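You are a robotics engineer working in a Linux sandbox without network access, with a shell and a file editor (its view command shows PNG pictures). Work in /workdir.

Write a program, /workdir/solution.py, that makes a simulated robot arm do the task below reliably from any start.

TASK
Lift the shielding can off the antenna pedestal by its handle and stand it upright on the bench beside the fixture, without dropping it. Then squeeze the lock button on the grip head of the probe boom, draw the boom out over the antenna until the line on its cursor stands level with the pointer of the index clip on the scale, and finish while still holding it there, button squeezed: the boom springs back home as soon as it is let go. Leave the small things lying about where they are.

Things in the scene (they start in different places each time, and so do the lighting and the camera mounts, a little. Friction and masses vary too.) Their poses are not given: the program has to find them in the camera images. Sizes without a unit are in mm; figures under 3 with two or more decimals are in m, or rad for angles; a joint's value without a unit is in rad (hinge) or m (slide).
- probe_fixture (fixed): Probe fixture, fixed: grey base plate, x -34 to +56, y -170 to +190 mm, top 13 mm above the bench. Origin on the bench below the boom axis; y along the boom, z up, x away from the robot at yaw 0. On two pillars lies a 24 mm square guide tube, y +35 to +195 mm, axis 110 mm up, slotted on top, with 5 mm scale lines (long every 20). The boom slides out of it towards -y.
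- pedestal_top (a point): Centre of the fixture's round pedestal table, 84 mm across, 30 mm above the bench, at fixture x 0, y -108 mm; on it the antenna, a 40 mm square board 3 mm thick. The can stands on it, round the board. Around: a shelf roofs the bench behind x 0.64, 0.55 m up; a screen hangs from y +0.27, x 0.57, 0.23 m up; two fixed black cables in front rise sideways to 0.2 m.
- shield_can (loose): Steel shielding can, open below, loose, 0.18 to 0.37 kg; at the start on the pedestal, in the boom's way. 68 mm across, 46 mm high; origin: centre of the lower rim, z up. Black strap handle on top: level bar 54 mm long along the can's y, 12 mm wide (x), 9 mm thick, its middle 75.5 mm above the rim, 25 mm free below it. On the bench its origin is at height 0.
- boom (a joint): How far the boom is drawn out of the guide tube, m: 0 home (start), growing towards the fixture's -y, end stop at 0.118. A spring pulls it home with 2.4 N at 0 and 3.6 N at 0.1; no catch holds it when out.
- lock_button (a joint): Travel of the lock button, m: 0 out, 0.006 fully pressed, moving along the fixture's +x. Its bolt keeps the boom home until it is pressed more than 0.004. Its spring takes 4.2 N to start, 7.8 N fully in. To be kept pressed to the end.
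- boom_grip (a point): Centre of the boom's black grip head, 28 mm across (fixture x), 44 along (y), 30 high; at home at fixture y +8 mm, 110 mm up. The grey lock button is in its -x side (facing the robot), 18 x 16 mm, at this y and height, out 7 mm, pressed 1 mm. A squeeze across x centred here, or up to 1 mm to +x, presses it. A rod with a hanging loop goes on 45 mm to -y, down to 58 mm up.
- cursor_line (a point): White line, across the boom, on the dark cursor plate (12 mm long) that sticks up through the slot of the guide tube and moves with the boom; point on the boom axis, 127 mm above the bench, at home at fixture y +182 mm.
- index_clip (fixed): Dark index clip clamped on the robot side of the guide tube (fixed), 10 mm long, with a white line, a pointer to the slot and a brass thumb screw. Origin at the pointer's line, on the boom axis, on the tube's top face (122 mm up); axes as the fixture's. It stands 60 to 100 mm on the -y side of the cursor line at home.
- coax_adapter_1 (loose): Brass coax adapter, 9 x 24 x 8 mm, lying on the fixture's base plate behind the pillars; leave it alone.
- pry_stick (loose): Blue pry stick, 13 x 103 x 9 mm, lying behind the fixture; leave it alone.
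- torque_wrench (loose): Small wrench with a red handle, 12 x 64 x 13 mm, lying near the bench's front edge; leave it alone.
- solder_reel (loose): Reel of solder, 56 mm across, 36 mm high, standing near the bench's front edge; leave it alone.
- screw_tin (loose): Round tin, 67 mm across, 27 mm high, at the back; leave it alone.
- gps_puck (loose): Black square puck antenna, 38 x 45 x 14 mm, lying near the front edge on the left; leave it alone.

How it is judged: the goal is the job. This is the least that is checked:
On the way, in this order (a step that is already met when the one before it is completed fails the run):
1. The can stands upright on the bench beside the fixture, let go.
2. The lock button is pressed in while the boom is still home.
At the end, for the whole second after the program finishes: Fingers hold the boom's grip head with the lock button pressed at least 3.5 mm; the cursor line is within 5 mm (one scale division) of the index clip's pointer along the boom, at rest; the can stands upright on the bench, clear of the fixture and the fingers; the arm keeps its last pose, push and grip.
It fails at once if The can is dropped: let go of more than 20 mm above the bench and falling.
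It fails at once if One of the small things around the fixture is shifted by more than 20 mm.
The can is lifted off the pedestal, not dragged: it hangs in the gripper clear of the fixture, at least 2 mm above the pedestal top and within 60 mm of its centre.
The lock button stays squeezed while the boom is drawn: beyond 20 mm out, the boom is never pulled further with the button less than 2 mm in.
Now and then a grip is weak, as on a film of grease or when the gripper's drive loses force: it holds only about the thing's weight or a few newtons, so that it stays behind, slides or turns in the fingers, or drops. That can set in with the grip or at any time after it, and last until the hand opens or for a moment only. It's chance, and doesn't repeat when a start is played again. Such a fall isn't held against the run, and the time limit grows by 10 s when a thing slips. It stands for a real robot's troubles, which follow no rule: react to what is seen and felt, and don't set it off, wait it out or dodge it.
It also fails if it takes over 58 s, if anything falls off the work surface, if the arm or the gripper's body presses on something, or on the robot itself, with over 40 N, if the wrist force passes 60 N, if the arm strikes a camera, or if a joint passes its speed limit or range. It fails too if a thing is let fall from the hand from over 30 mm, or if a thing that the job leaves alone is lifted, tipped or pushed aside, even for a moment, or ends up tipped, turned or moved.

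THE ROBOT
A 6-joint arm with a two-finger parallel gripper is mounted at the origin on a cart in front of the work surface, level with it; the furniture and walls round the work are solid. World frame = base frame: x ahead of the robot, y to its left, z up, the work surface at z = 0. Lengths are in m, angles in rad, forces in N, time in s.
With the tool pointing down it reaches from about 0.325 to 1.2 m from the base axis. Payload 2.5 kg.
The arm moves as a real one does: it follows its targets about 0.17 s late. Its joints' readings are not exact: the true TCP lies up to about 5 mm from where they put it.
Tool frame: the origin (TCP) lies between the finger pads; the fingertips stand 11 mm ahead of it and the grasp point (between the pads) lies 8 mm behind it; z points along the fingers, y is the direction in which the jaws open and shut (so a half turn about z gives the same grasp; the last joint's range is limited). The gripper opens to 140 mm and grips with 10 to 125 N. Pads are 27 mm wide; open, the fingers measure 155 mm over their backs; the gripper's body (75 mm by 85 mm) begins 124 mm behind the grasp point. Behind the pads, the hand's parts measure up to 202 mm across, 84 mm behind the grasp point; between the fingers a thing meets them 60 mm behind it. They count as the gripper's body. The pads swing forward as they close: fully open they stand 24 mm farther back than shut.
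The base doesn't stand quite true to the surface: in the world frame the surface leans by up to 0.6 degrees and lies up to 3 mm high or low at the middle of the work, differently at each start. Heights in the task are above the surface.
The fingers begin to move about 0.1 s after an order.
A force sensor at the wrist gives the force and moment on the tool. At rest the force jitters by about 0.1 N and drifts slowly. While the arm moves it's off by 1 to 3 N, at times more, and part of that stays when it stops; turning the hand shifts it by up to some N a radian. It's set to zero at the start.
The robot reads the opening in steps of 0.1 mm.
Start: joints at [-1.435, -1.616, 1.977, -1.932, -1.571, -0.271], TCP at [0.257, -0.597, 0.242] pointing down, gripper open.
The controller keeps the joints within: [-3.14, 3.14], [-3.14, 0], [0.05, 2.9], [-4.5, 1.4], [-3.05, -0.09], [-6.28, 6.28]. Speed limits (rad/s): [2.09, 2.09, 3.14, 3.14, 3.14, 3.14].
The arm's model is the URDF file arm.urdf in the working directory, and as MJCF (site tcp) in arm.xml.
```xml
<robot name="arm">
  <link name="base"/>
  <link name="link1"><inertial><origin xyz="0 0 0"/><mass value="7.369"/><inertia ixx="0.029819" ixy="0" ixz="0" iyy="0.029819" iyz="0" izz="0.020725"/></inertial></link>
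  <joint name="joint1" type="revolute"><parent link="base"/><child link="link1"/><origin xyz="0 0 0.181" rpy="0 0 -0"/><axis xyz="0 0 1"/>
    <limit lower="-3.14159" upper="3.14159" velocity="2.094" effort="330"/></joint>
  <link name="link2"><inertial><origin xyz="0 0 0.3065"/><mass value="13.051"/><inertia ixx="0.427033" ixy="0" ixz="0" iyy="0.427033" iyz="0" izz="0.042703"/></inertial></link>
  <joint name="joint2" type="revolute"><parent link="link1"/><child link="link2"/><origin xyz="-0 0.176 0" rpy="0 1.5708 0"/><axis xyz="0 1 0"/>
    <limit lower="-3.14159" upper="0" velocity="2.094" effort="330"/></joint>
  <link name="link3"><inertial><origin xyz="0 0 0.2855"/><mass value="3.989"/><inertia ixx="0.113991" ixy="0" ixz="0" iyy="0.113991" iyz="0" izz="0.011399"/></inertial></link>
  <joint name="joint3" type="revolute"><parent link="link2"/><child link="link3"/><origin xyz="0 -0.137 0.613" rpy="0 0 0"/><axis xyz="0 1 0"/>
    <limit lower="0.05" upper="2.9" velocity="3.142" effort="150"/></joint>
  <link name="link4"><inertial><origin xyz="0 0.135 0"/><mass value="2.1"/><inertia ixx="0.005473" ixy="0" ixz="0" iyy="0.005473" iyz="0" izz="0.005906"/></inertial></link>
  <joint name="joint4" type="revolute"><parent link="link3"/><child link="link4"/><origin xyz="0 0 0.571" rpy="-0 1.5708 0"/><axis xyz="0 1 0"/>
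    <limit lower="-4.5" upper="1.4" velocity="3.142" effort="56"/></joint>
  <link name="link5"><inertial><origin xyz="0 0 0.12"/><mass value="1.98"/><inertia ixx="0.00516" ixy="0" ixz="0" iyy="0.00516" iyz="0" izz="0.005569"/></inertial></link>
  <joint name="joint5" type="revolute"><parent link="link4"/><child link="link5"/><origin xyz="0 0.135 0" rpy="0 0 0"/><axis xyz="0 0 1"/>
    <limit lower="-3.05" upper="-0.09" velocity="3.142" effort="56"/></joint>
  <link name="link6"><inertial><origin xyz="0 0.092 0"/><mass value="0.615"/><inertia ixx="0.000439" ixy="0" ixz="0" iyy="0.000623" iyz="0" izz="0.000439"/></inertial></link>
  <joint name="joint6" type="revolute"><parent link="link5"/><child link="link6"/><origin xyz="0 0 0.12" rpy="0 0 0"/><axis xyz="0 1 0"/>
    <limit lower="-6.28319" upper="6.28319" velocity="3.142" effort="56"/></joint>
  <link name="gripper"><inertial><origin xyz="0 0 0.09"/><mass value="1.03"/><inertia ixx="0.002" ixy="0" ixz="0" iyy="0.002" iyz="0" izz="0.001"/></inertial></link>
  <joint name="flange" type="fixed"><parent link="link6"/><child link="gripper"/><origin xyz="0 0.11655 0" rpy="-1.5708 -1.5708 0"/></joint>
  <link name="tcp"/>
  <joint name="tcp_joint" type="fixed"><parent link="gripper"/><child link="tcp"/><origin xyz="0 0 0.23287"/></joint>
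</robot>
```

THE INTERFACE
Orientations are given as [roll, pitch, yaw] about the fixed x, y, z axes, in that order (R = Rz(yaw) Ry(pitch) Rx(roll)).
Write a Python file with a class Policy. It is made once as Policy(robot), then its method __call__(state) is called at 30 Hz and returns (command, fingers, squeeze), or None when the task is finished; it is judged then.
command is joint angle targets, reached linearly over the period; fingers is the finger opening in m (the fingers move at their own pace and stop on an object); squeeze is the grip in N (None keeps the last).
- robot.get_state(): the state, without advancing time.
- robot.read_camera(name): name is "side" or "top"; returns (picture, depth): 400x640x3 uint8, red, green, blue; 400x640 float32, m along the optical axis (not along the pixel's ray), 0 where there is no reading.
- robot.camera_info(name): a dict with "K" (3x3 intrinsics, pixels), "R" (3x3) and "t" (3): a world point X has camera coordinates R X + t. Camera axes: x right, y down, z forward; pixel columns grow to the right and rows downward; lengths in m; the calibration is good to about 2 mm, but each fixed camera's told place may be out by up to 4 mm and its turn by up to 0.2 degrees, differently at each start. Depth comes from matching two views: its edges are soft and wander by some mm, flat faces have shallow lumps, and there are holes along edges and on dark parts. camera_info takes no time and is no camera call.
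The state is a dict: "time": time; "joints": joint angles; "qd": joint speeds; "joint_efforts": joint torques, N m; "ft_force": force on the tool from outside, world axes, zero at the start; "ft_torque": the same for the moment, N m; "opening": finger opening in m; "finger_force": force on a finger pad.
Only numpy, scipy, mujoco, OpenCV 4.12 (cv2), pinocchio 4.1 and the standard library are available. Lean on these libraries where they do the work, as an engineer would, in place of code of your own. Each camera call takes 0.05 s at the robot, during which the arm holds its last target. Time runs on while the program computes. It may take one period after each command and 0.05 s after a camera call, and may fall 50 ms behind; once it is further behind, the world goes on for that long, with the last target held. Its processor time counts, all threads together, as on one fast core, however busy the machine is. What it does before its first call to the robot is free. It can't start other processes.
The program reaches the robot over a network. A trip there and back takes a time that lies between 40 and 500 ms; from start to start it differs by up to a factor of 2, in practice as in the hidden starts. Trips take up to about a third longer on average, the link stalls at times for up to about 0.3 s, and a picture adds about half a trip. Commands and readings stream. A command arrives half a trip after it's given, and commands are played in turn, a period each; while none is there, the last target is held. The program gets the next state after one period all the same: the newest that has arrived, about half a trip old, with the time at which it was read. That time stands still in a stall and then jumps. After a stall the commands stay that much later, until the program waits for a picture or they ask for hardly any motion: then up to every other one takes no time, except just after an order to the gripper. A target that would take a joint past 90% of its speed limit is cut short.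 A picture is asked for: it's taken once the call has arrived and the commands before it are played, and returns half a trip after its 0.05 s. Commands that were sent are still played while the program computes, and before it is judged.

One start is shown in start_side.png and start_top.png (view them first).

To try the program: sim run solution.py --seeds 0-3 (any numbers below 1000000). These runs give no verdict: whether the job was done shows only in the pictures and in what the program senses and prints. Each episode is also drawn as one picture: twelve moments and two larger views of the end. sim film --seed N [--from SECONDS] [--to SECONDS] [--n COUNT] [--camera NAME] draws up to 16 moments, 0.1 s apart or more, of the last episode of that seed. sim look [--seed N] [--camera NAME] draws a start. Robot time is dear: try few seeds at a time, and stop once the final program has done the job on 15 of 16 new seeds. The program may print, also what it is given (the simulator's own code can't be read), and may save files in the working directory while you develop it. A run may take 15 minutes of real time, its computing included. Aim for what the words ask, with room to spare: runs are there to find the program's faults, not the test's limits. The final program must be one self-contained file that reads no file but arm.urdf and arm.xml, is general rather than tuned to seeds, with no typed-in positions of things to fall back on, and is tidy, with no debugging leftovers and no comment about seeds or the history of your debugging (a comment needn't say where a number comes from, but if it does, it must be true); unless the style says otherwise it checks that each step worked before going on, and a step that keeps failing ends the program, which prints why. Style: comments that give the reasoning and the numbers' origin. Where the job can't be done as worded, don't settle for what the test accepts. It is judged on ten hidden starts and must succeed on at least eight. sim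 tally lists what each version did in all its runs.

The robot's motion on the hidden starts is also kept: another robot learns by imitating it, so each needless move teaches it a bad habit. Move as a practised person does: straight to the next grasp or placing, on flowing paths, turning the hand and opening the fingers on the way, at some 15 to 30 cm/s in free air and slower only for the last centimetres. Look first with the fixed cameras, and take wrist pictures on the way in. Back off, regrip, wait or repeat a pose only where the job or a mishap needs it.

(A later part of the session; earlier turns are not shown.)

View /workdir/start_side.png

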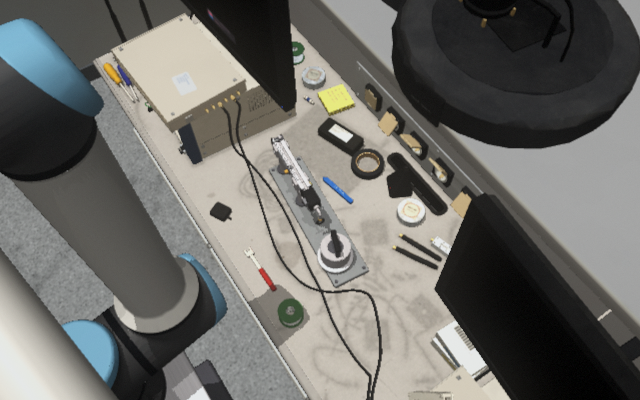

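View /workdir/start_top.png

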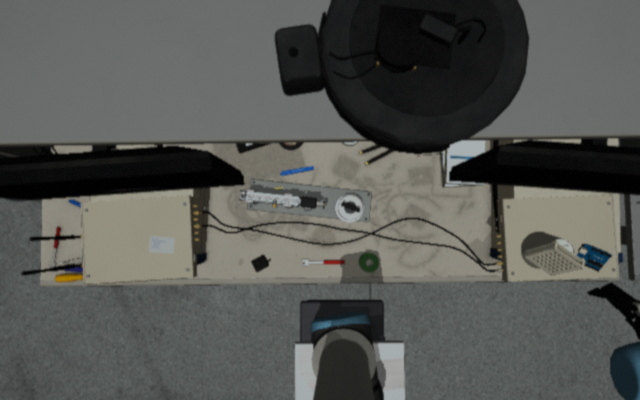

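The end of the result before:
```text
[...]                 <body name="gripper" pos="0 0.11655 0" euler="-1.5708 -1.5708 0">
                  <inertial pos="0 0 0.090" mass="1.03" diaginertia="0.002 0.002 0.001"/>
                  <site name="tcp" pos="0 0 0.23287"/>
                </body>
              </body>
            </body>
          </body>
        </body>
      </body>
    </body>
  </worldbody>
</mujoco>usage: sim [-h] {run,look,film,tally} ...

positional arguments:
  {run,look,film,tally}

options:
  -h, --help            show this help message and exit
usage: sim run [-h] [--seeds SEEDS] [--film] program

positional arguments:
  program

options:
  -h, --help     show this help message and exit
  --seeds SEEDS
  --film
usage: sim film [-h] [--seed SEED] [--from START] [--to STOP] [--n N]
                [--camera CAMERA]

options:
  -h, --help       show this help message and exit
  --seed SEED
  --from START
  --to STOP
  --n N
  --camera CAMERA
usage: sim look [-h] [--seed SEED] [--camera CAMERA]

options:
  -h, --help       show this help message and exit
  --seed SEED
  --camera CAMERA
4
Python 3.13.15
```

```bash
cd /workdir; mkdir -p data; cat > grab.py <<'E'
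import numpy as np, pickle, time, os
class Policy:
    def __init__(s, robot):
        s.r=robot
    def __call__(s, st):
        d={'st':st}
        for n in ('top','side'):
            d[n]=[s.r.read_camera(n) for _ in range(2)]
            d[n+'_info']=s.r.camera_info(n)
            print(n, s.r.get_state()['time'])
        i=len(os.listdir('/workdir/data'))
        pickle.dump(d,open('/workdir/data/g_%d.pkl'%int(time.time()*1000),'wb'))
        print(st, d['top_info'], d['side_info'])
        return None
E
time sim run grab.py --seeds 0-0; ls data pics; sim look --seed 1; sim look --seed 1 --camera foo
```

```text
seed 0: ran (1.8 s)
  peaks (forces smoothed over 0.04 s; joint_speed as a share of its limit): {'wrist_N': 0.03, 'joint_speed': 0.0}
  printed:
    top 0.225
    side 0.475
    {'time': 0.0, 'joints': array([-1.43500746, -1.61630395,  1.97741426, -1.93189727, -1.57079904,
           -0.27101928]), 'qd': array([ 1.30329251e-04, -2.59054635e-04, -9.82032724e-04, -7.96879062e-05,
           -1.41886470e-03,  1.28355522e-05]), 'joint_efforts': array([-1.86756222e-01, -3.96216588e+01, -4.48657686e+01, -4.30151133e+00,
            3.34424961e-03,  7.66516943e-03]), 'ft_force': array([0., 0., 0.]), 'ft_torque': array([-7.37816407e-05, -1.03813126e-03,  6.27976393e-04]), 'finger_force': 0.0, 'opening': 0.139977} {'K': array([[476.11959491,   0.        , 320.55965189],
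           [  0.        , 476.11959491, 196.02627033],
           [  0.        ,   0.        ,   1.        ]]), 'R': array([[ 0.00410064, -0.99998457, -0.00374829],
           [-0.99690915, -0.00379389, -0.07847135],
           [ 0.07845592,  0.00405849, -0.99690932]]), 't': array([0.09605774, 0.59060282, 1.37030536])} {'K': array([[576.47517588,   0.        , 327.23445764],
           [  0.        , 576.47517588, 197.94872039],
           [  0.        ,   0.        ,   1.        ]]), 'R': array([[ 0.82684843, -0.56220625, -0.01567824],
           [-0.49771785, -0.71845364, -0.48590258],
           [ 0.26191338,  0.40957112, -0.87387235]]), 't': array([-0.42692887,  0.38176777,  1.22377469])}
1 run
data:
g_1799222487502.pkl

pics:
picture: /workdir/pics/look_1.png

real	0m9.477s
user	0m0.026s
sys	0m0.015s
refused: cameras: side, top
```

```bash
cd /workdir; time sim run grab.py --seeds 1-11 | grep -E "seed|top 0|side 0"; ls data pics
```

View /workdir/pics/look_1.png

```text
seed 1: ran (1.76 s)
    top 0.2083
    side 0.4417
seed 2: ran (2.0 s)
    top 0.3667
    side 0.6667
seed 3: ran (1.81 s)
    top 0.2333
    side 0.4833
seed 4: ran (1.78 s)
    top 0.2167
    side 0.4583
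seed 5: ran (2.06 s)
    top 0.475
    side 0.7333
seed 6: ran (1.81 s)
    top 0.2667
    side 0.4833
seed 7: ran (1.82 s)
    top 0.225
    side 0.4917
seed 8: ran (1.81 s)
    top 0.2333
    side 0.4917
seed 9: ran (1.79 s)
    top 0.225
    side 0.4667
seed 10: ran (1.75 s)
    top 0.2
    side 0.425
seed 11: ran (1.83 s)
    top 0.2417
    side 0.5
data:
g_1799222487502.pkl
g_1799222504978.pkl
g_1799222505236.pkl
g_1799222505630.pkl
g_1799222507755.pkl
g_1799222514573.pkl
g_1799222515277.pkl
g_1799222515455.pkl
g_1799222516433.pkl
g_1799222521984.pkl
g_1799222522088.pkl
g_1799222522399.pkl

pics:
look_1.png

real	0m26.396s
user	0m0.031s
sys	0m0.008s
```

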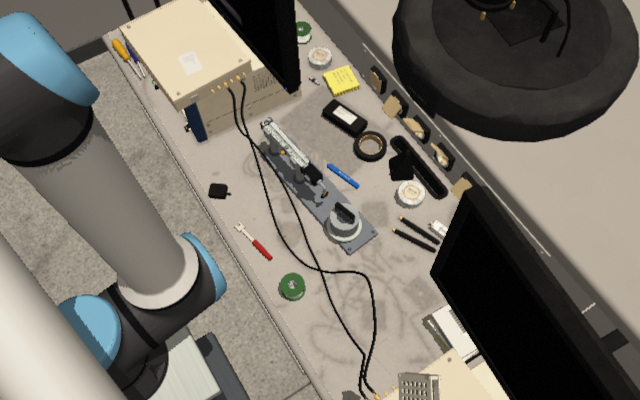

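```bash
cd /workdir; cat > viz.py <<'E'
import numpy as np, pickle, glob, cv2
def load(): return [pickle.load(open(f,'rb')) for f in sorted(glob.glob('data/g_*.pkl'))]
def cloud(dep,info):
    K,R,t=info['K'],info['R'],info['t']
    v,u=np.mgrid[:400,:640]
    c=np.stack([(u-K[0,2])/K[0,0]*dep,(v-K[1,2])/K[1,1]*dep,dep],-1)
    return (c-t)@R
if __name__=='__main__':
    D=load()
    for n,(x0,x1,y0,y1) in (('top',(220,400,160,250)),('side',(240,400,110,310))):
        rows=[]
        for d in D[:4]:
            im,dep=d[n][0]; P=cloud(dep,d[n+'_info'])
            z=np.clip((P[...,2]+.02)/.17,0,1); zc=cv2.applyColorMap((z*255).astype(np.uint8),cv2.COLORMAP_TURBO); zc[dep==0]=0
            s=5 if n=='top' else 3
            a=cv2.resize(im[y0:y1,x0:x1,::-1],None,fx=s,fy=s,interpolation=cv2.INTER_CUBIC)
            b=cv2.resize(zc[y0:y1,x0:x1],None,fx=s,fy=s,interpolation=cv2.INTER_NEAREST)
            rows.append(np.hstack([a,b]) if n=='top' else np.vstack([a,b]))
        cv2.imwrite('pics/z_%s.png'%n,np.vstack(rows) if n=='top' else np.hstack(rows))
    for d in D:
        print([np.round(-d[n+'_info']['R'].T@d[n+'_info']['t'],3) for n in('top','side')], np.abs(d['top'][0][0].astype(float)-d['top'][1][0]).mean(),np.median(np.abs(d['top'][0][1]-d['top'][1][1])), d['top_info']['K'][0], d['side_info']['K'][0])
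E
python viz.py
```

View /workdir/pics/z_top.png

View /workdir/pics/z_side.png

```text
[array([0.481, 0.093, 1.413]), array([ 0.222, -0.467,  1.248])] 1.0062942708333333 0.0029592514 [476.11959491   0.         320.55965189] [576.47517588   0.         327.23445764]
[array([0.465, 0.073, 1.433]), array([ 0.242, -0.47 ,  1.261])] 1.0095052083333333 0.0030649006 [476.11959491   0.         320.55965189] [576.47517588   0.         327.23445764]
[array([0.495, 0.09 , 1.408]), array([ 0.25 , -0.454,  1.274])] 1.0130716145833334 0.0030329525 [476.11959491   0.         320.55965189] [576.47517588   0.         327.23445764]
[array([0.469, 0.078, 1.426]), array([ 0.209, -0.468,  1.255])] 1.01079296875 0.0030789375 [476.11959491   0.         320.55965189] [576.47517588   0.         327.23445764]
[array([0.493, 0.09 , 1.408]), array([ 0.236, -0.451,  1.278])] 1.0042434895833334 0.002875328 [476.11959491   0.         320.55965189] [576.47517588   0.         327.23445764]
[array([0.459, 0.076, 1.433]), array([ 0.252, -0.476,  1.251])] 1.01585546875 0.0031142235 [476.11959491   0.         320.55965189] [576.47517588   0.         327.23445764]
[array([0.478, 0.088, 1.404]), array([ 0.219, -0.49 ,  1.237])] 1.0193932291666667 0.0029335022 [476.11959491   0.         320.55965189] [576.47517588   0.         327.23445764]
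[array([0.477, 0.066, 1.437]), array([ 0.235, -0.469,  1.275])] 1.0041432291666668 0.003104806 [476.11959491   0.         320.55965189] [576.47517588   0.         327.23445764]
[array([0.462, 0.097, 1.424]), array([ 0.256, -0.45 ,  1.265])] 1.0017994791666667 0.0029905438 [476.11959491   0.         320.55965189] [576.47517588   0.         327.23445764]
[array([0.481, 0.08 , 1.439]), array([ 0.246, -0.446,  1.249])] 0.9847174479166667 0.0030063987 [476.11959491   0.         320.55965189] [576.47517588   0.         327.23445764]
[array([0.464, 0.087, 1.43 ]), array([ 0.25 , -0.476,  1.26 ])] 1.0113997395833334 0.0031039417 [476.11959491   0.         320.55965189] [576.47517588   0.         327.23445764]
[array([0.455, 0.091, 1.401]), array([ 0.222, -0.458,  1.249])] 1.0036575520833333 0.0029125214 [476.11959491   0.         320.55965189] [576.47517588   0.         327.23445764]
```

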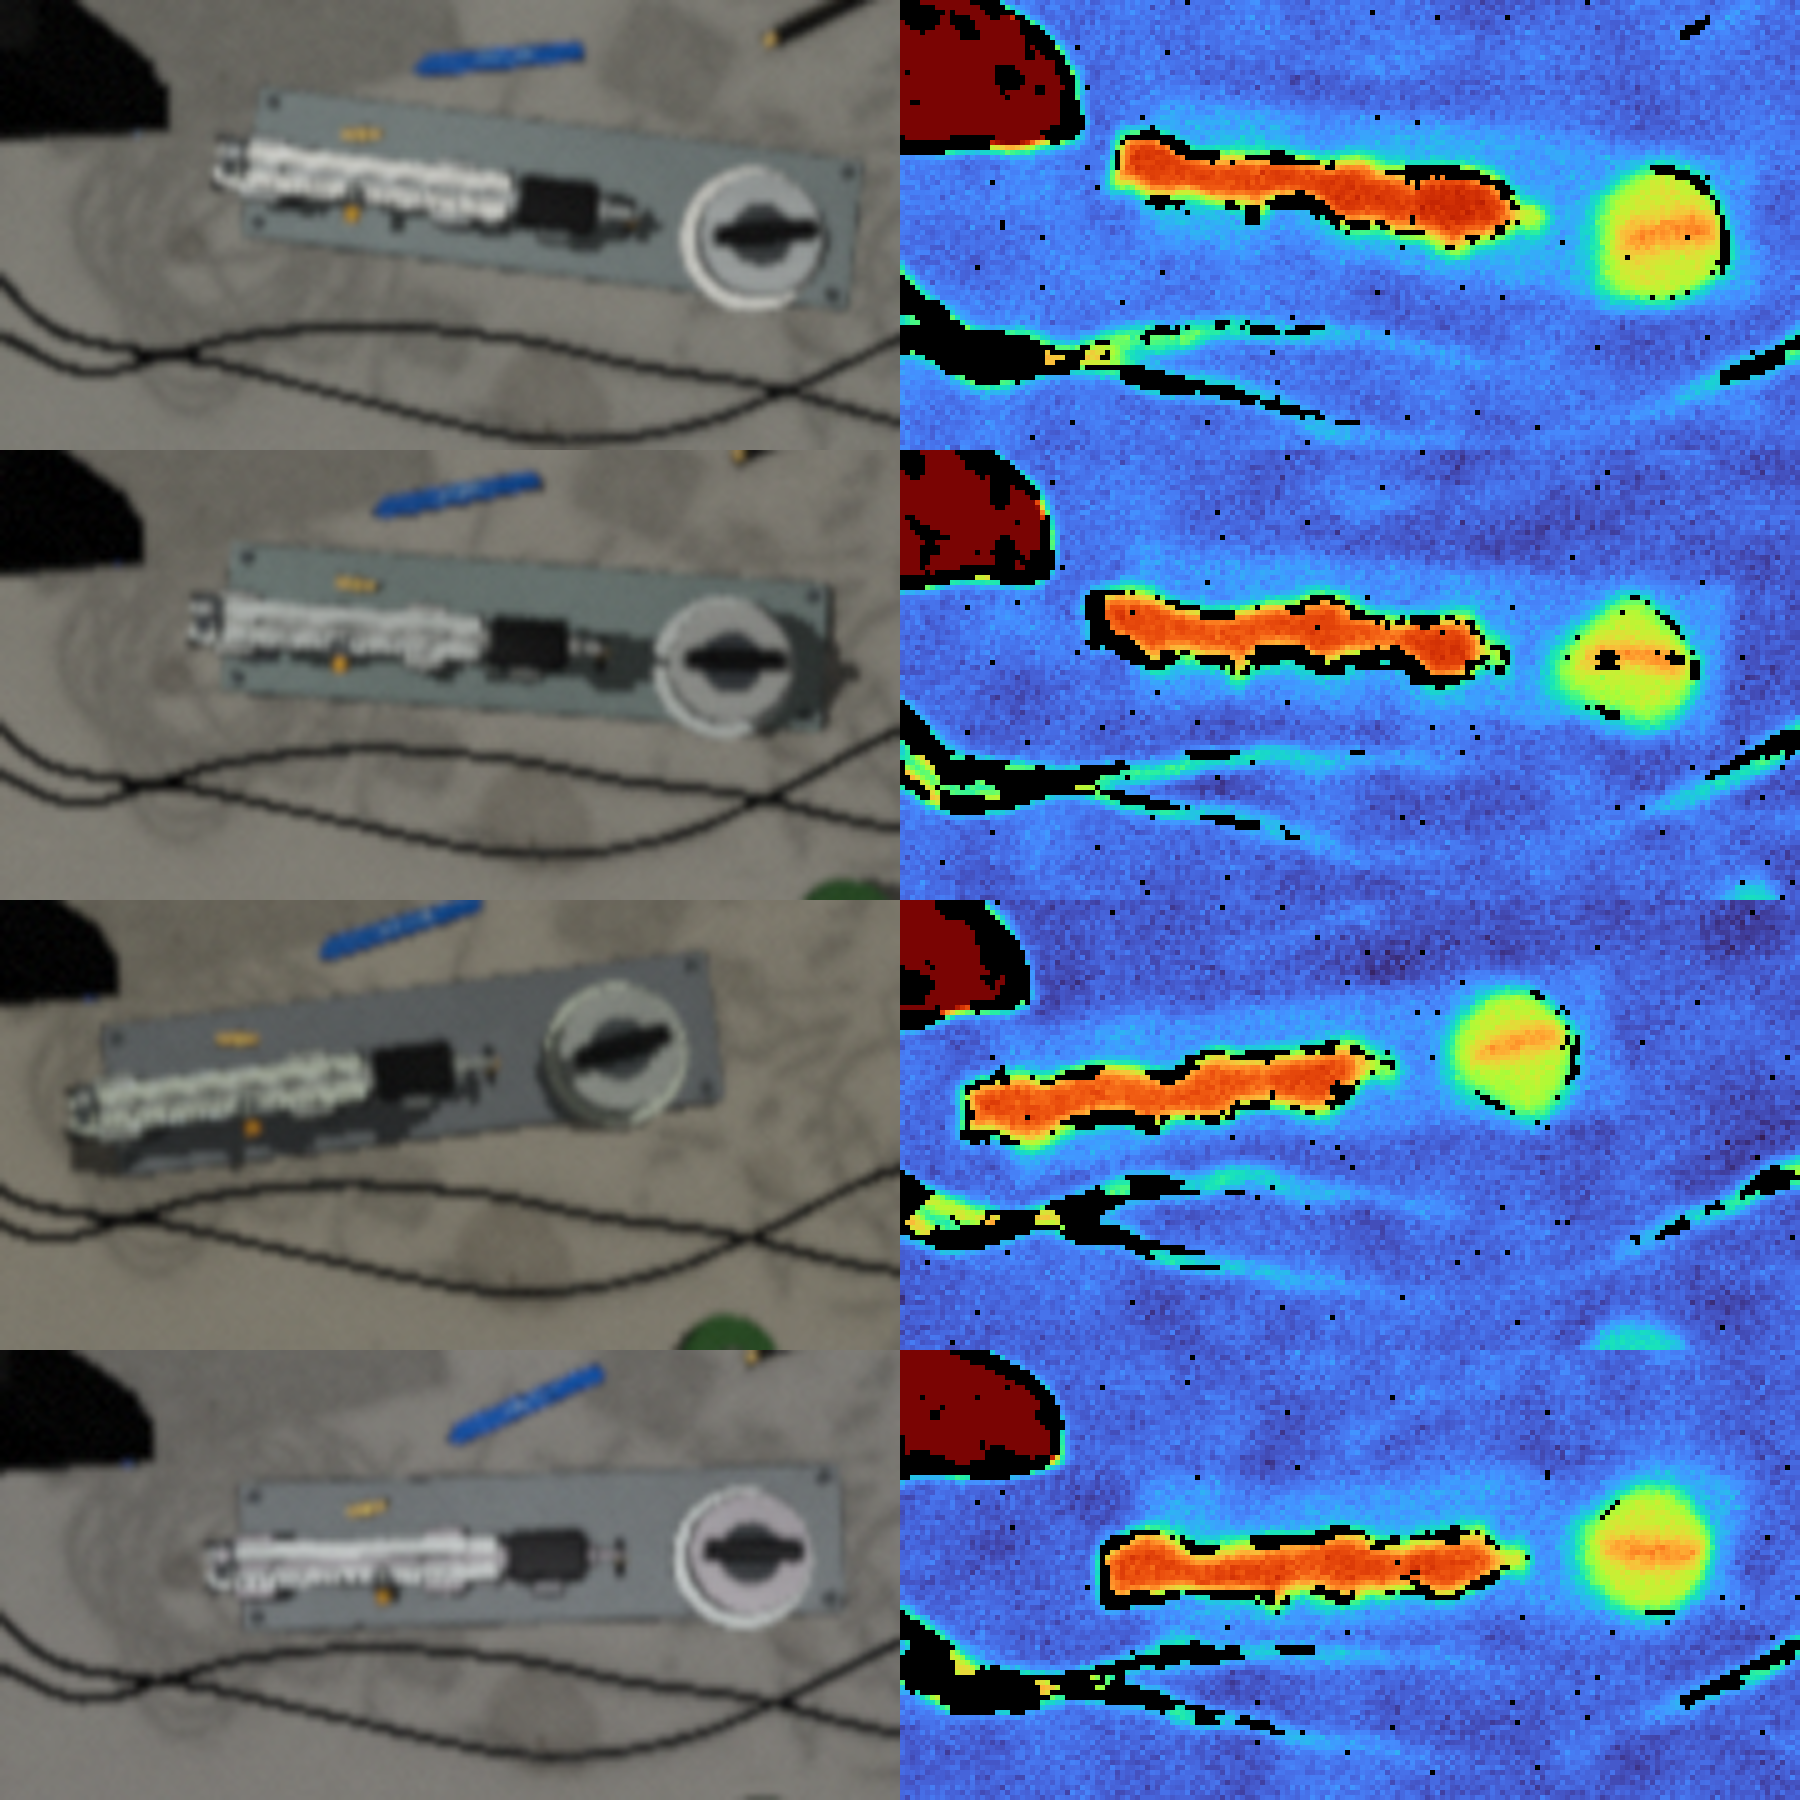

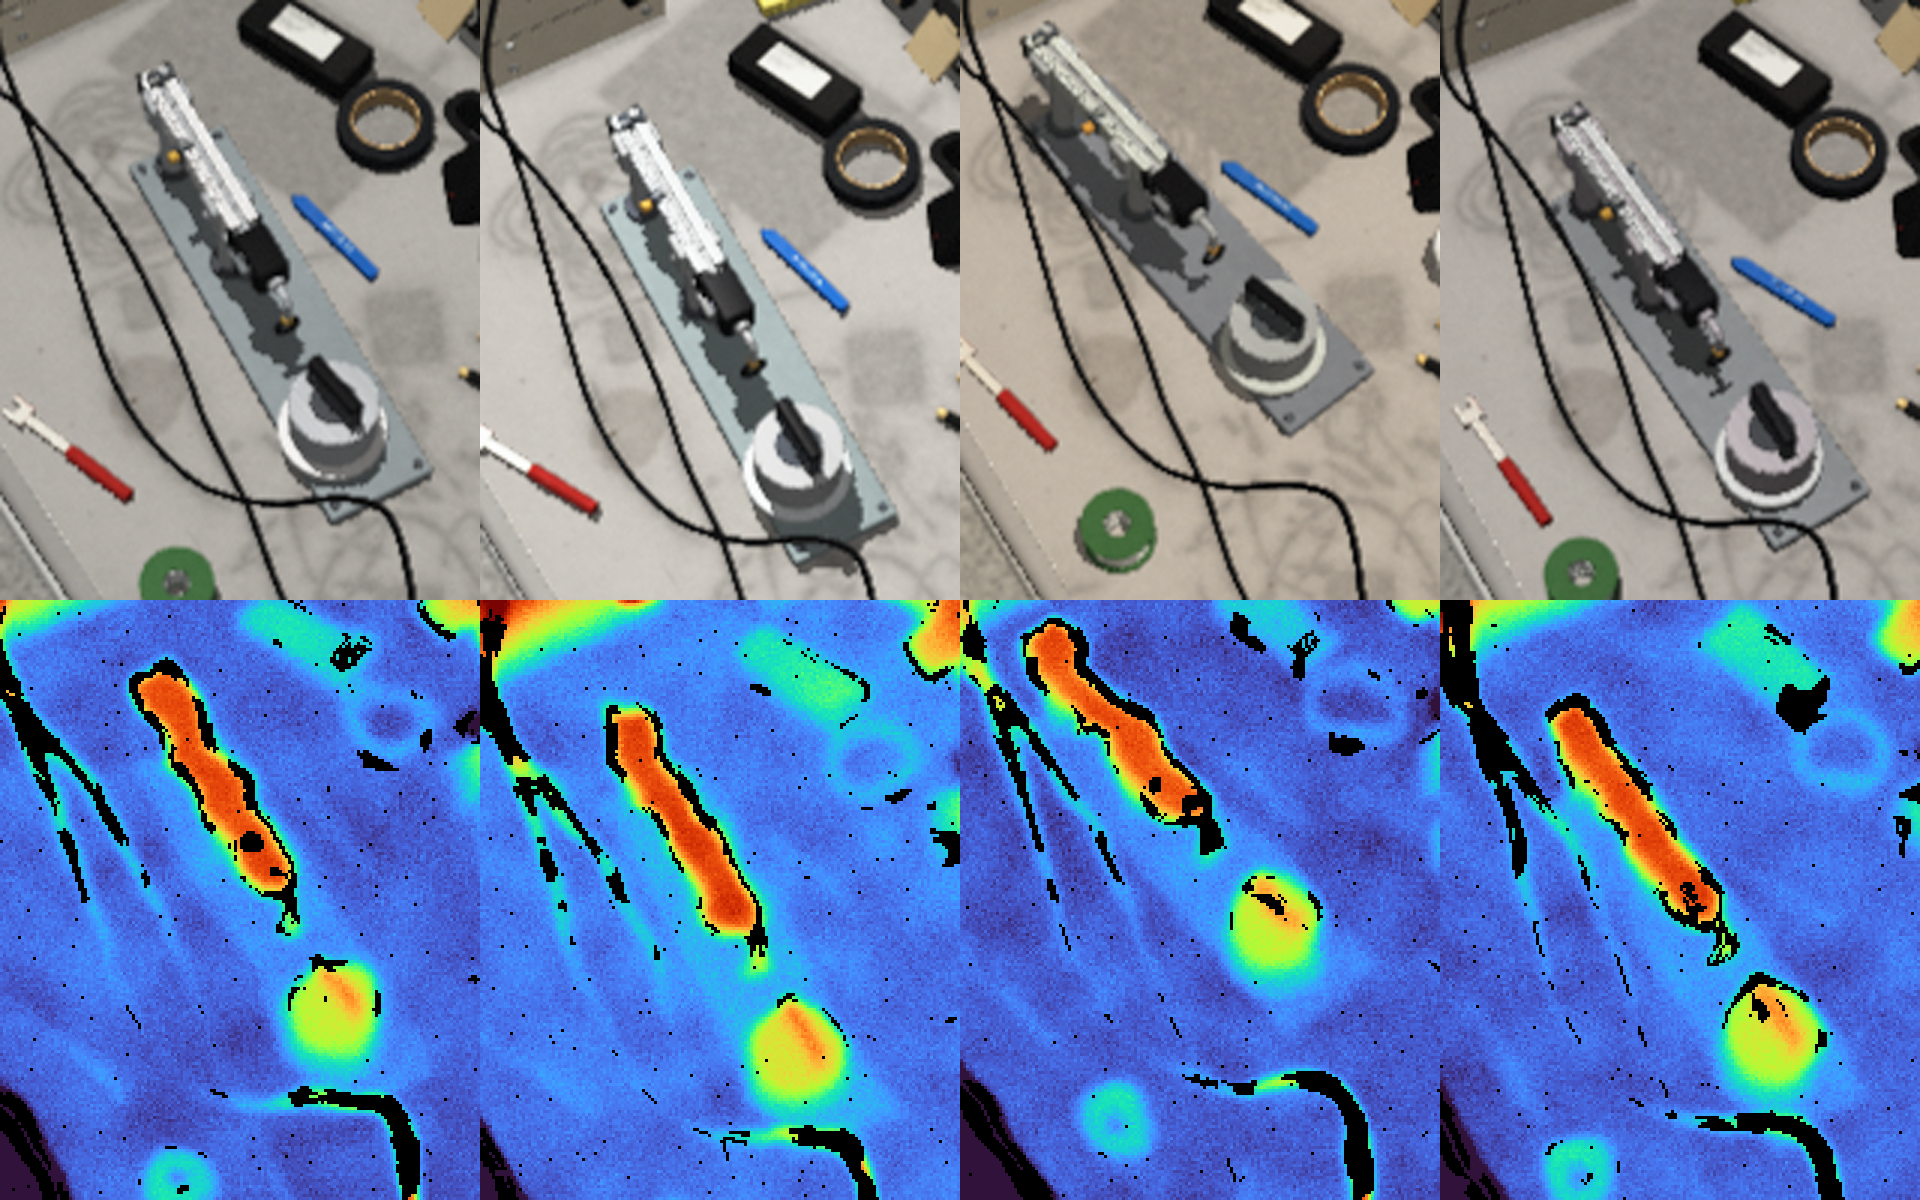

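```bash
cd /workdir; cat > viz2.py <<'E'
from viz import *
D=load()
rows=[]
for d in D[:2]:
    res=0.002; X0,X1,Y0,Y1=0.2,0.9,-0.8,0.6
    H=np.full((int((X1-X0)/res),int((Y1-Y0)/res)),-1.0); C=np.zeros(H.shape+(3,),np.uint8)
    for n in('top','side'):
        im,dep=d[n][0]; P=cloud(dep,d[n+'_info']); m=(dep>0)
        P=P[m]; c=im[m]
        o=np.argsort(P[:,2]);P=P[o];c=c[o]
        i=((X1-P[:,0])/res).astype(int); j=((Y1-P[:,1])/res).astype(int)
        ok=(i>=0)&(i<H.shape[0]-1)&(j>=0)&(j<H.shape[1]-1)&(P[:,2]<0.5)
        for a in (0,1):
          for b in (0,1):
            k=ok.copy(); k[ok]=P[ok,2]>H[i[ok]+a,j[ok]+b]
            H[i[k]+a,j[k]+b]=P[k,2]; C[i[k]+a,j[k]+b]=c[k]
    zc=cv2.applyColorMap((np.clip((H+.02)/.42,0,1)*255).astype(np.uint8),cv2.COLORMAP_TURBO); zc[H<-.5]=0
    im=np.hstack([C[...,::-1],zc]).copy()
    for off in (0,H.shape[1]):
      for x in np.arange(0.3,0.9,0.1):
        cv2.line(im,(off,int((X1-x)/res)),(off+H.shape[1],int((X1-x)/res)),(255,255,255),1); cv2.putText(im,'%.1f'%x,(off,int((X1-x)/res)),0,.4,(0,0,255))
      for y in np.arange(-0.7,0.6,0.1):
        cv2.line(im,(off+int((Y1-y)/res),0),(off+int((Y1-y)/res),400),(255,255,255),1); cv2.putText(im,'%.1f'%y,(off+int((Y1-y)/res),12),0,.4,(0,0,255))
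    rows.append(im)
cv2.imwrite('pics/map.png',cv2.resize(np.vstack(rows),None,fx=1.4,fy=1.4))
T=[]
for d in D:
    T.append(cv2.resize(d['top'][0][0][130:290,190:510,::-1],None,fx=2,fy=2,interpolation=cv2.INTER_CUBIC))
cv2.imwrite('pics/all.png',np.vstack([np.hstack(T[i:i+3]) for i in range(0,12,3)]))
E
python viz2.py
```

View /workdir/pics/map.png

View /workdir/pics/all.png

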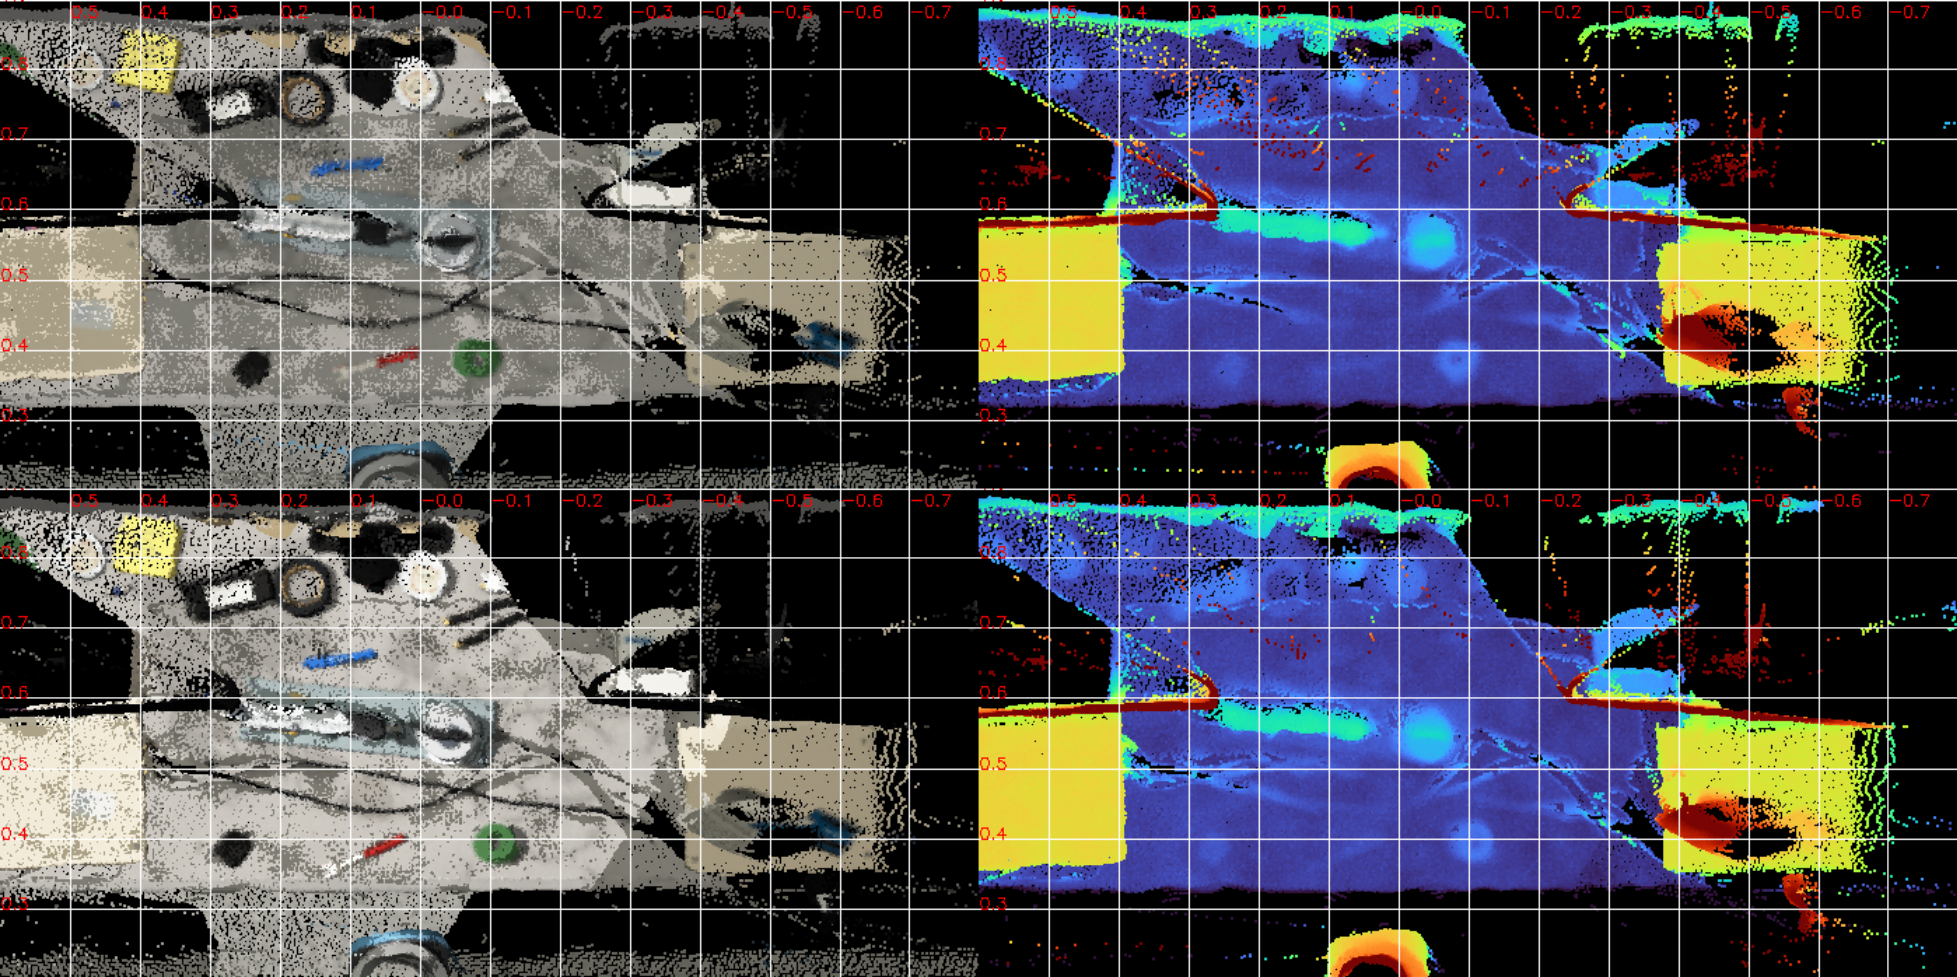

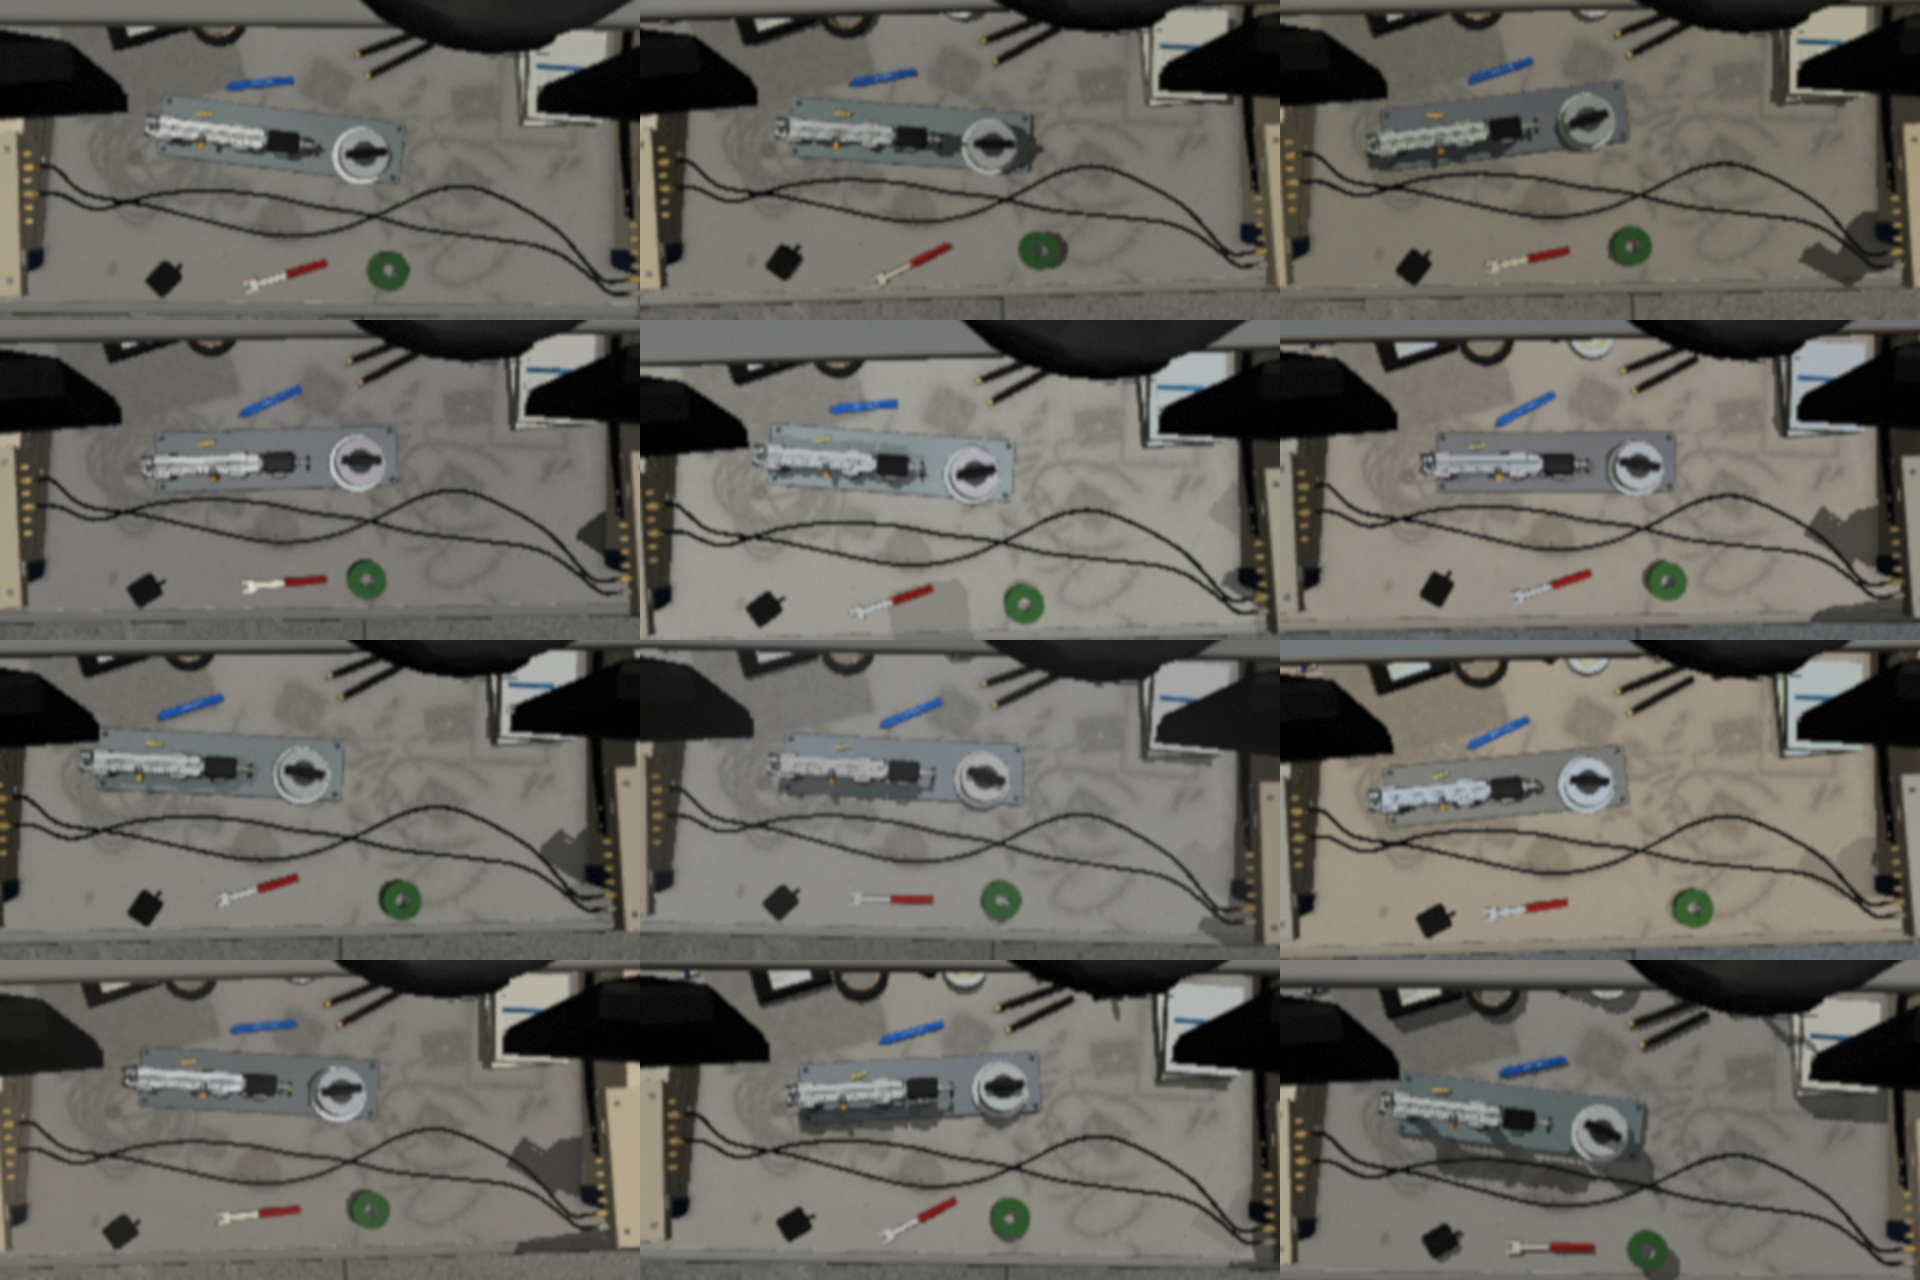

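```bash
cd /workdir; cat > viz3.py <<'E'
from viz import *
import matplotlib
E
python -c "import matplotlib" ; cat > viz3.py <<'E'
from viz import *
D=load()
def plot(P,c,a,b,ra,rb,s=900):
    W,H=int((ra[1]-ra[0])*s),int((rb[1]-rb[0])*s)
    im=np.full((H,W,3),(255,220,200),np.uint8)
    u=((P[:,a]-ra[0])*s).astype(int); v=((rb[1]-P[:,b])*s).astype(int)
    ok=(u>=0)&(u<W)&(v>=0)&(v<H); im[v[ok],u[ok]]=c[ok][:,::-1]//2
    for x in np.arange(np.ceil(ra[0]*10)/10,ra[1],.1):
        cv2.line(im,(int((x-ra[0])*s),0),(int((x-ra[0])*s),H),(0,160,0)); cv2.putText(im,'%.1f'%x,(int((x-ra[0])*s),12),0,.4,(0,0,255))
    for x in np.arange(np.ceil(rb[0]*10)/10,rb[1],.1):
        cv2.line(im,(0,int((rb[1]-x)*s)),(W,int((rb[1]-x)*s)),(0,160,0)); cv2.putText(im,'%.1f'%x,(0,int((rb[1]-x)*s)),0,.4,(0,0,255))
    return im
P=[];C=[]
for d in D[:6]:
  for n in('top','side'):
    im,dep=d[n][0]; p=cloud(dep,d[n+'_info'])
    g=cv2.dilate(dep,np.ones((3,3)))-cv2.erode(dep,np.ones((3,3)))
    m=(dep>0)&(g<0.03); P.append(p[m]);C.append(im[m])
P=np.vstack(P);C=np.vstack(C)
m=(P[:,1]>-.2)&(P[:,1]<.25)
a=plot(P[m],C[m],0,2,(0.2,0.95),(-.05,.95))
m=(P[:,0]>.32)&(P[:,0]<.64)
b=plot(P[m],C[m],1,2,(-0.75,0.55),(-.05,.95))
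cv2.imwrite('pics/a.png',np.hstack([a,b]))
m=P[:,2]>.2
cv2.imwrite('pics/b.png',plot(P[m],C[m],1,0,(-.8,.6),(0,.9),1200))
E
python viz3.py
```

View /workdir/pics/a.png

View /workdir/pics/b.png

```text
Traceback (most recent call last):
  File "<string>", line 1, in <module>
    import matplotlib
ModuleNotFoundError: No module named 'matplotlib'
```

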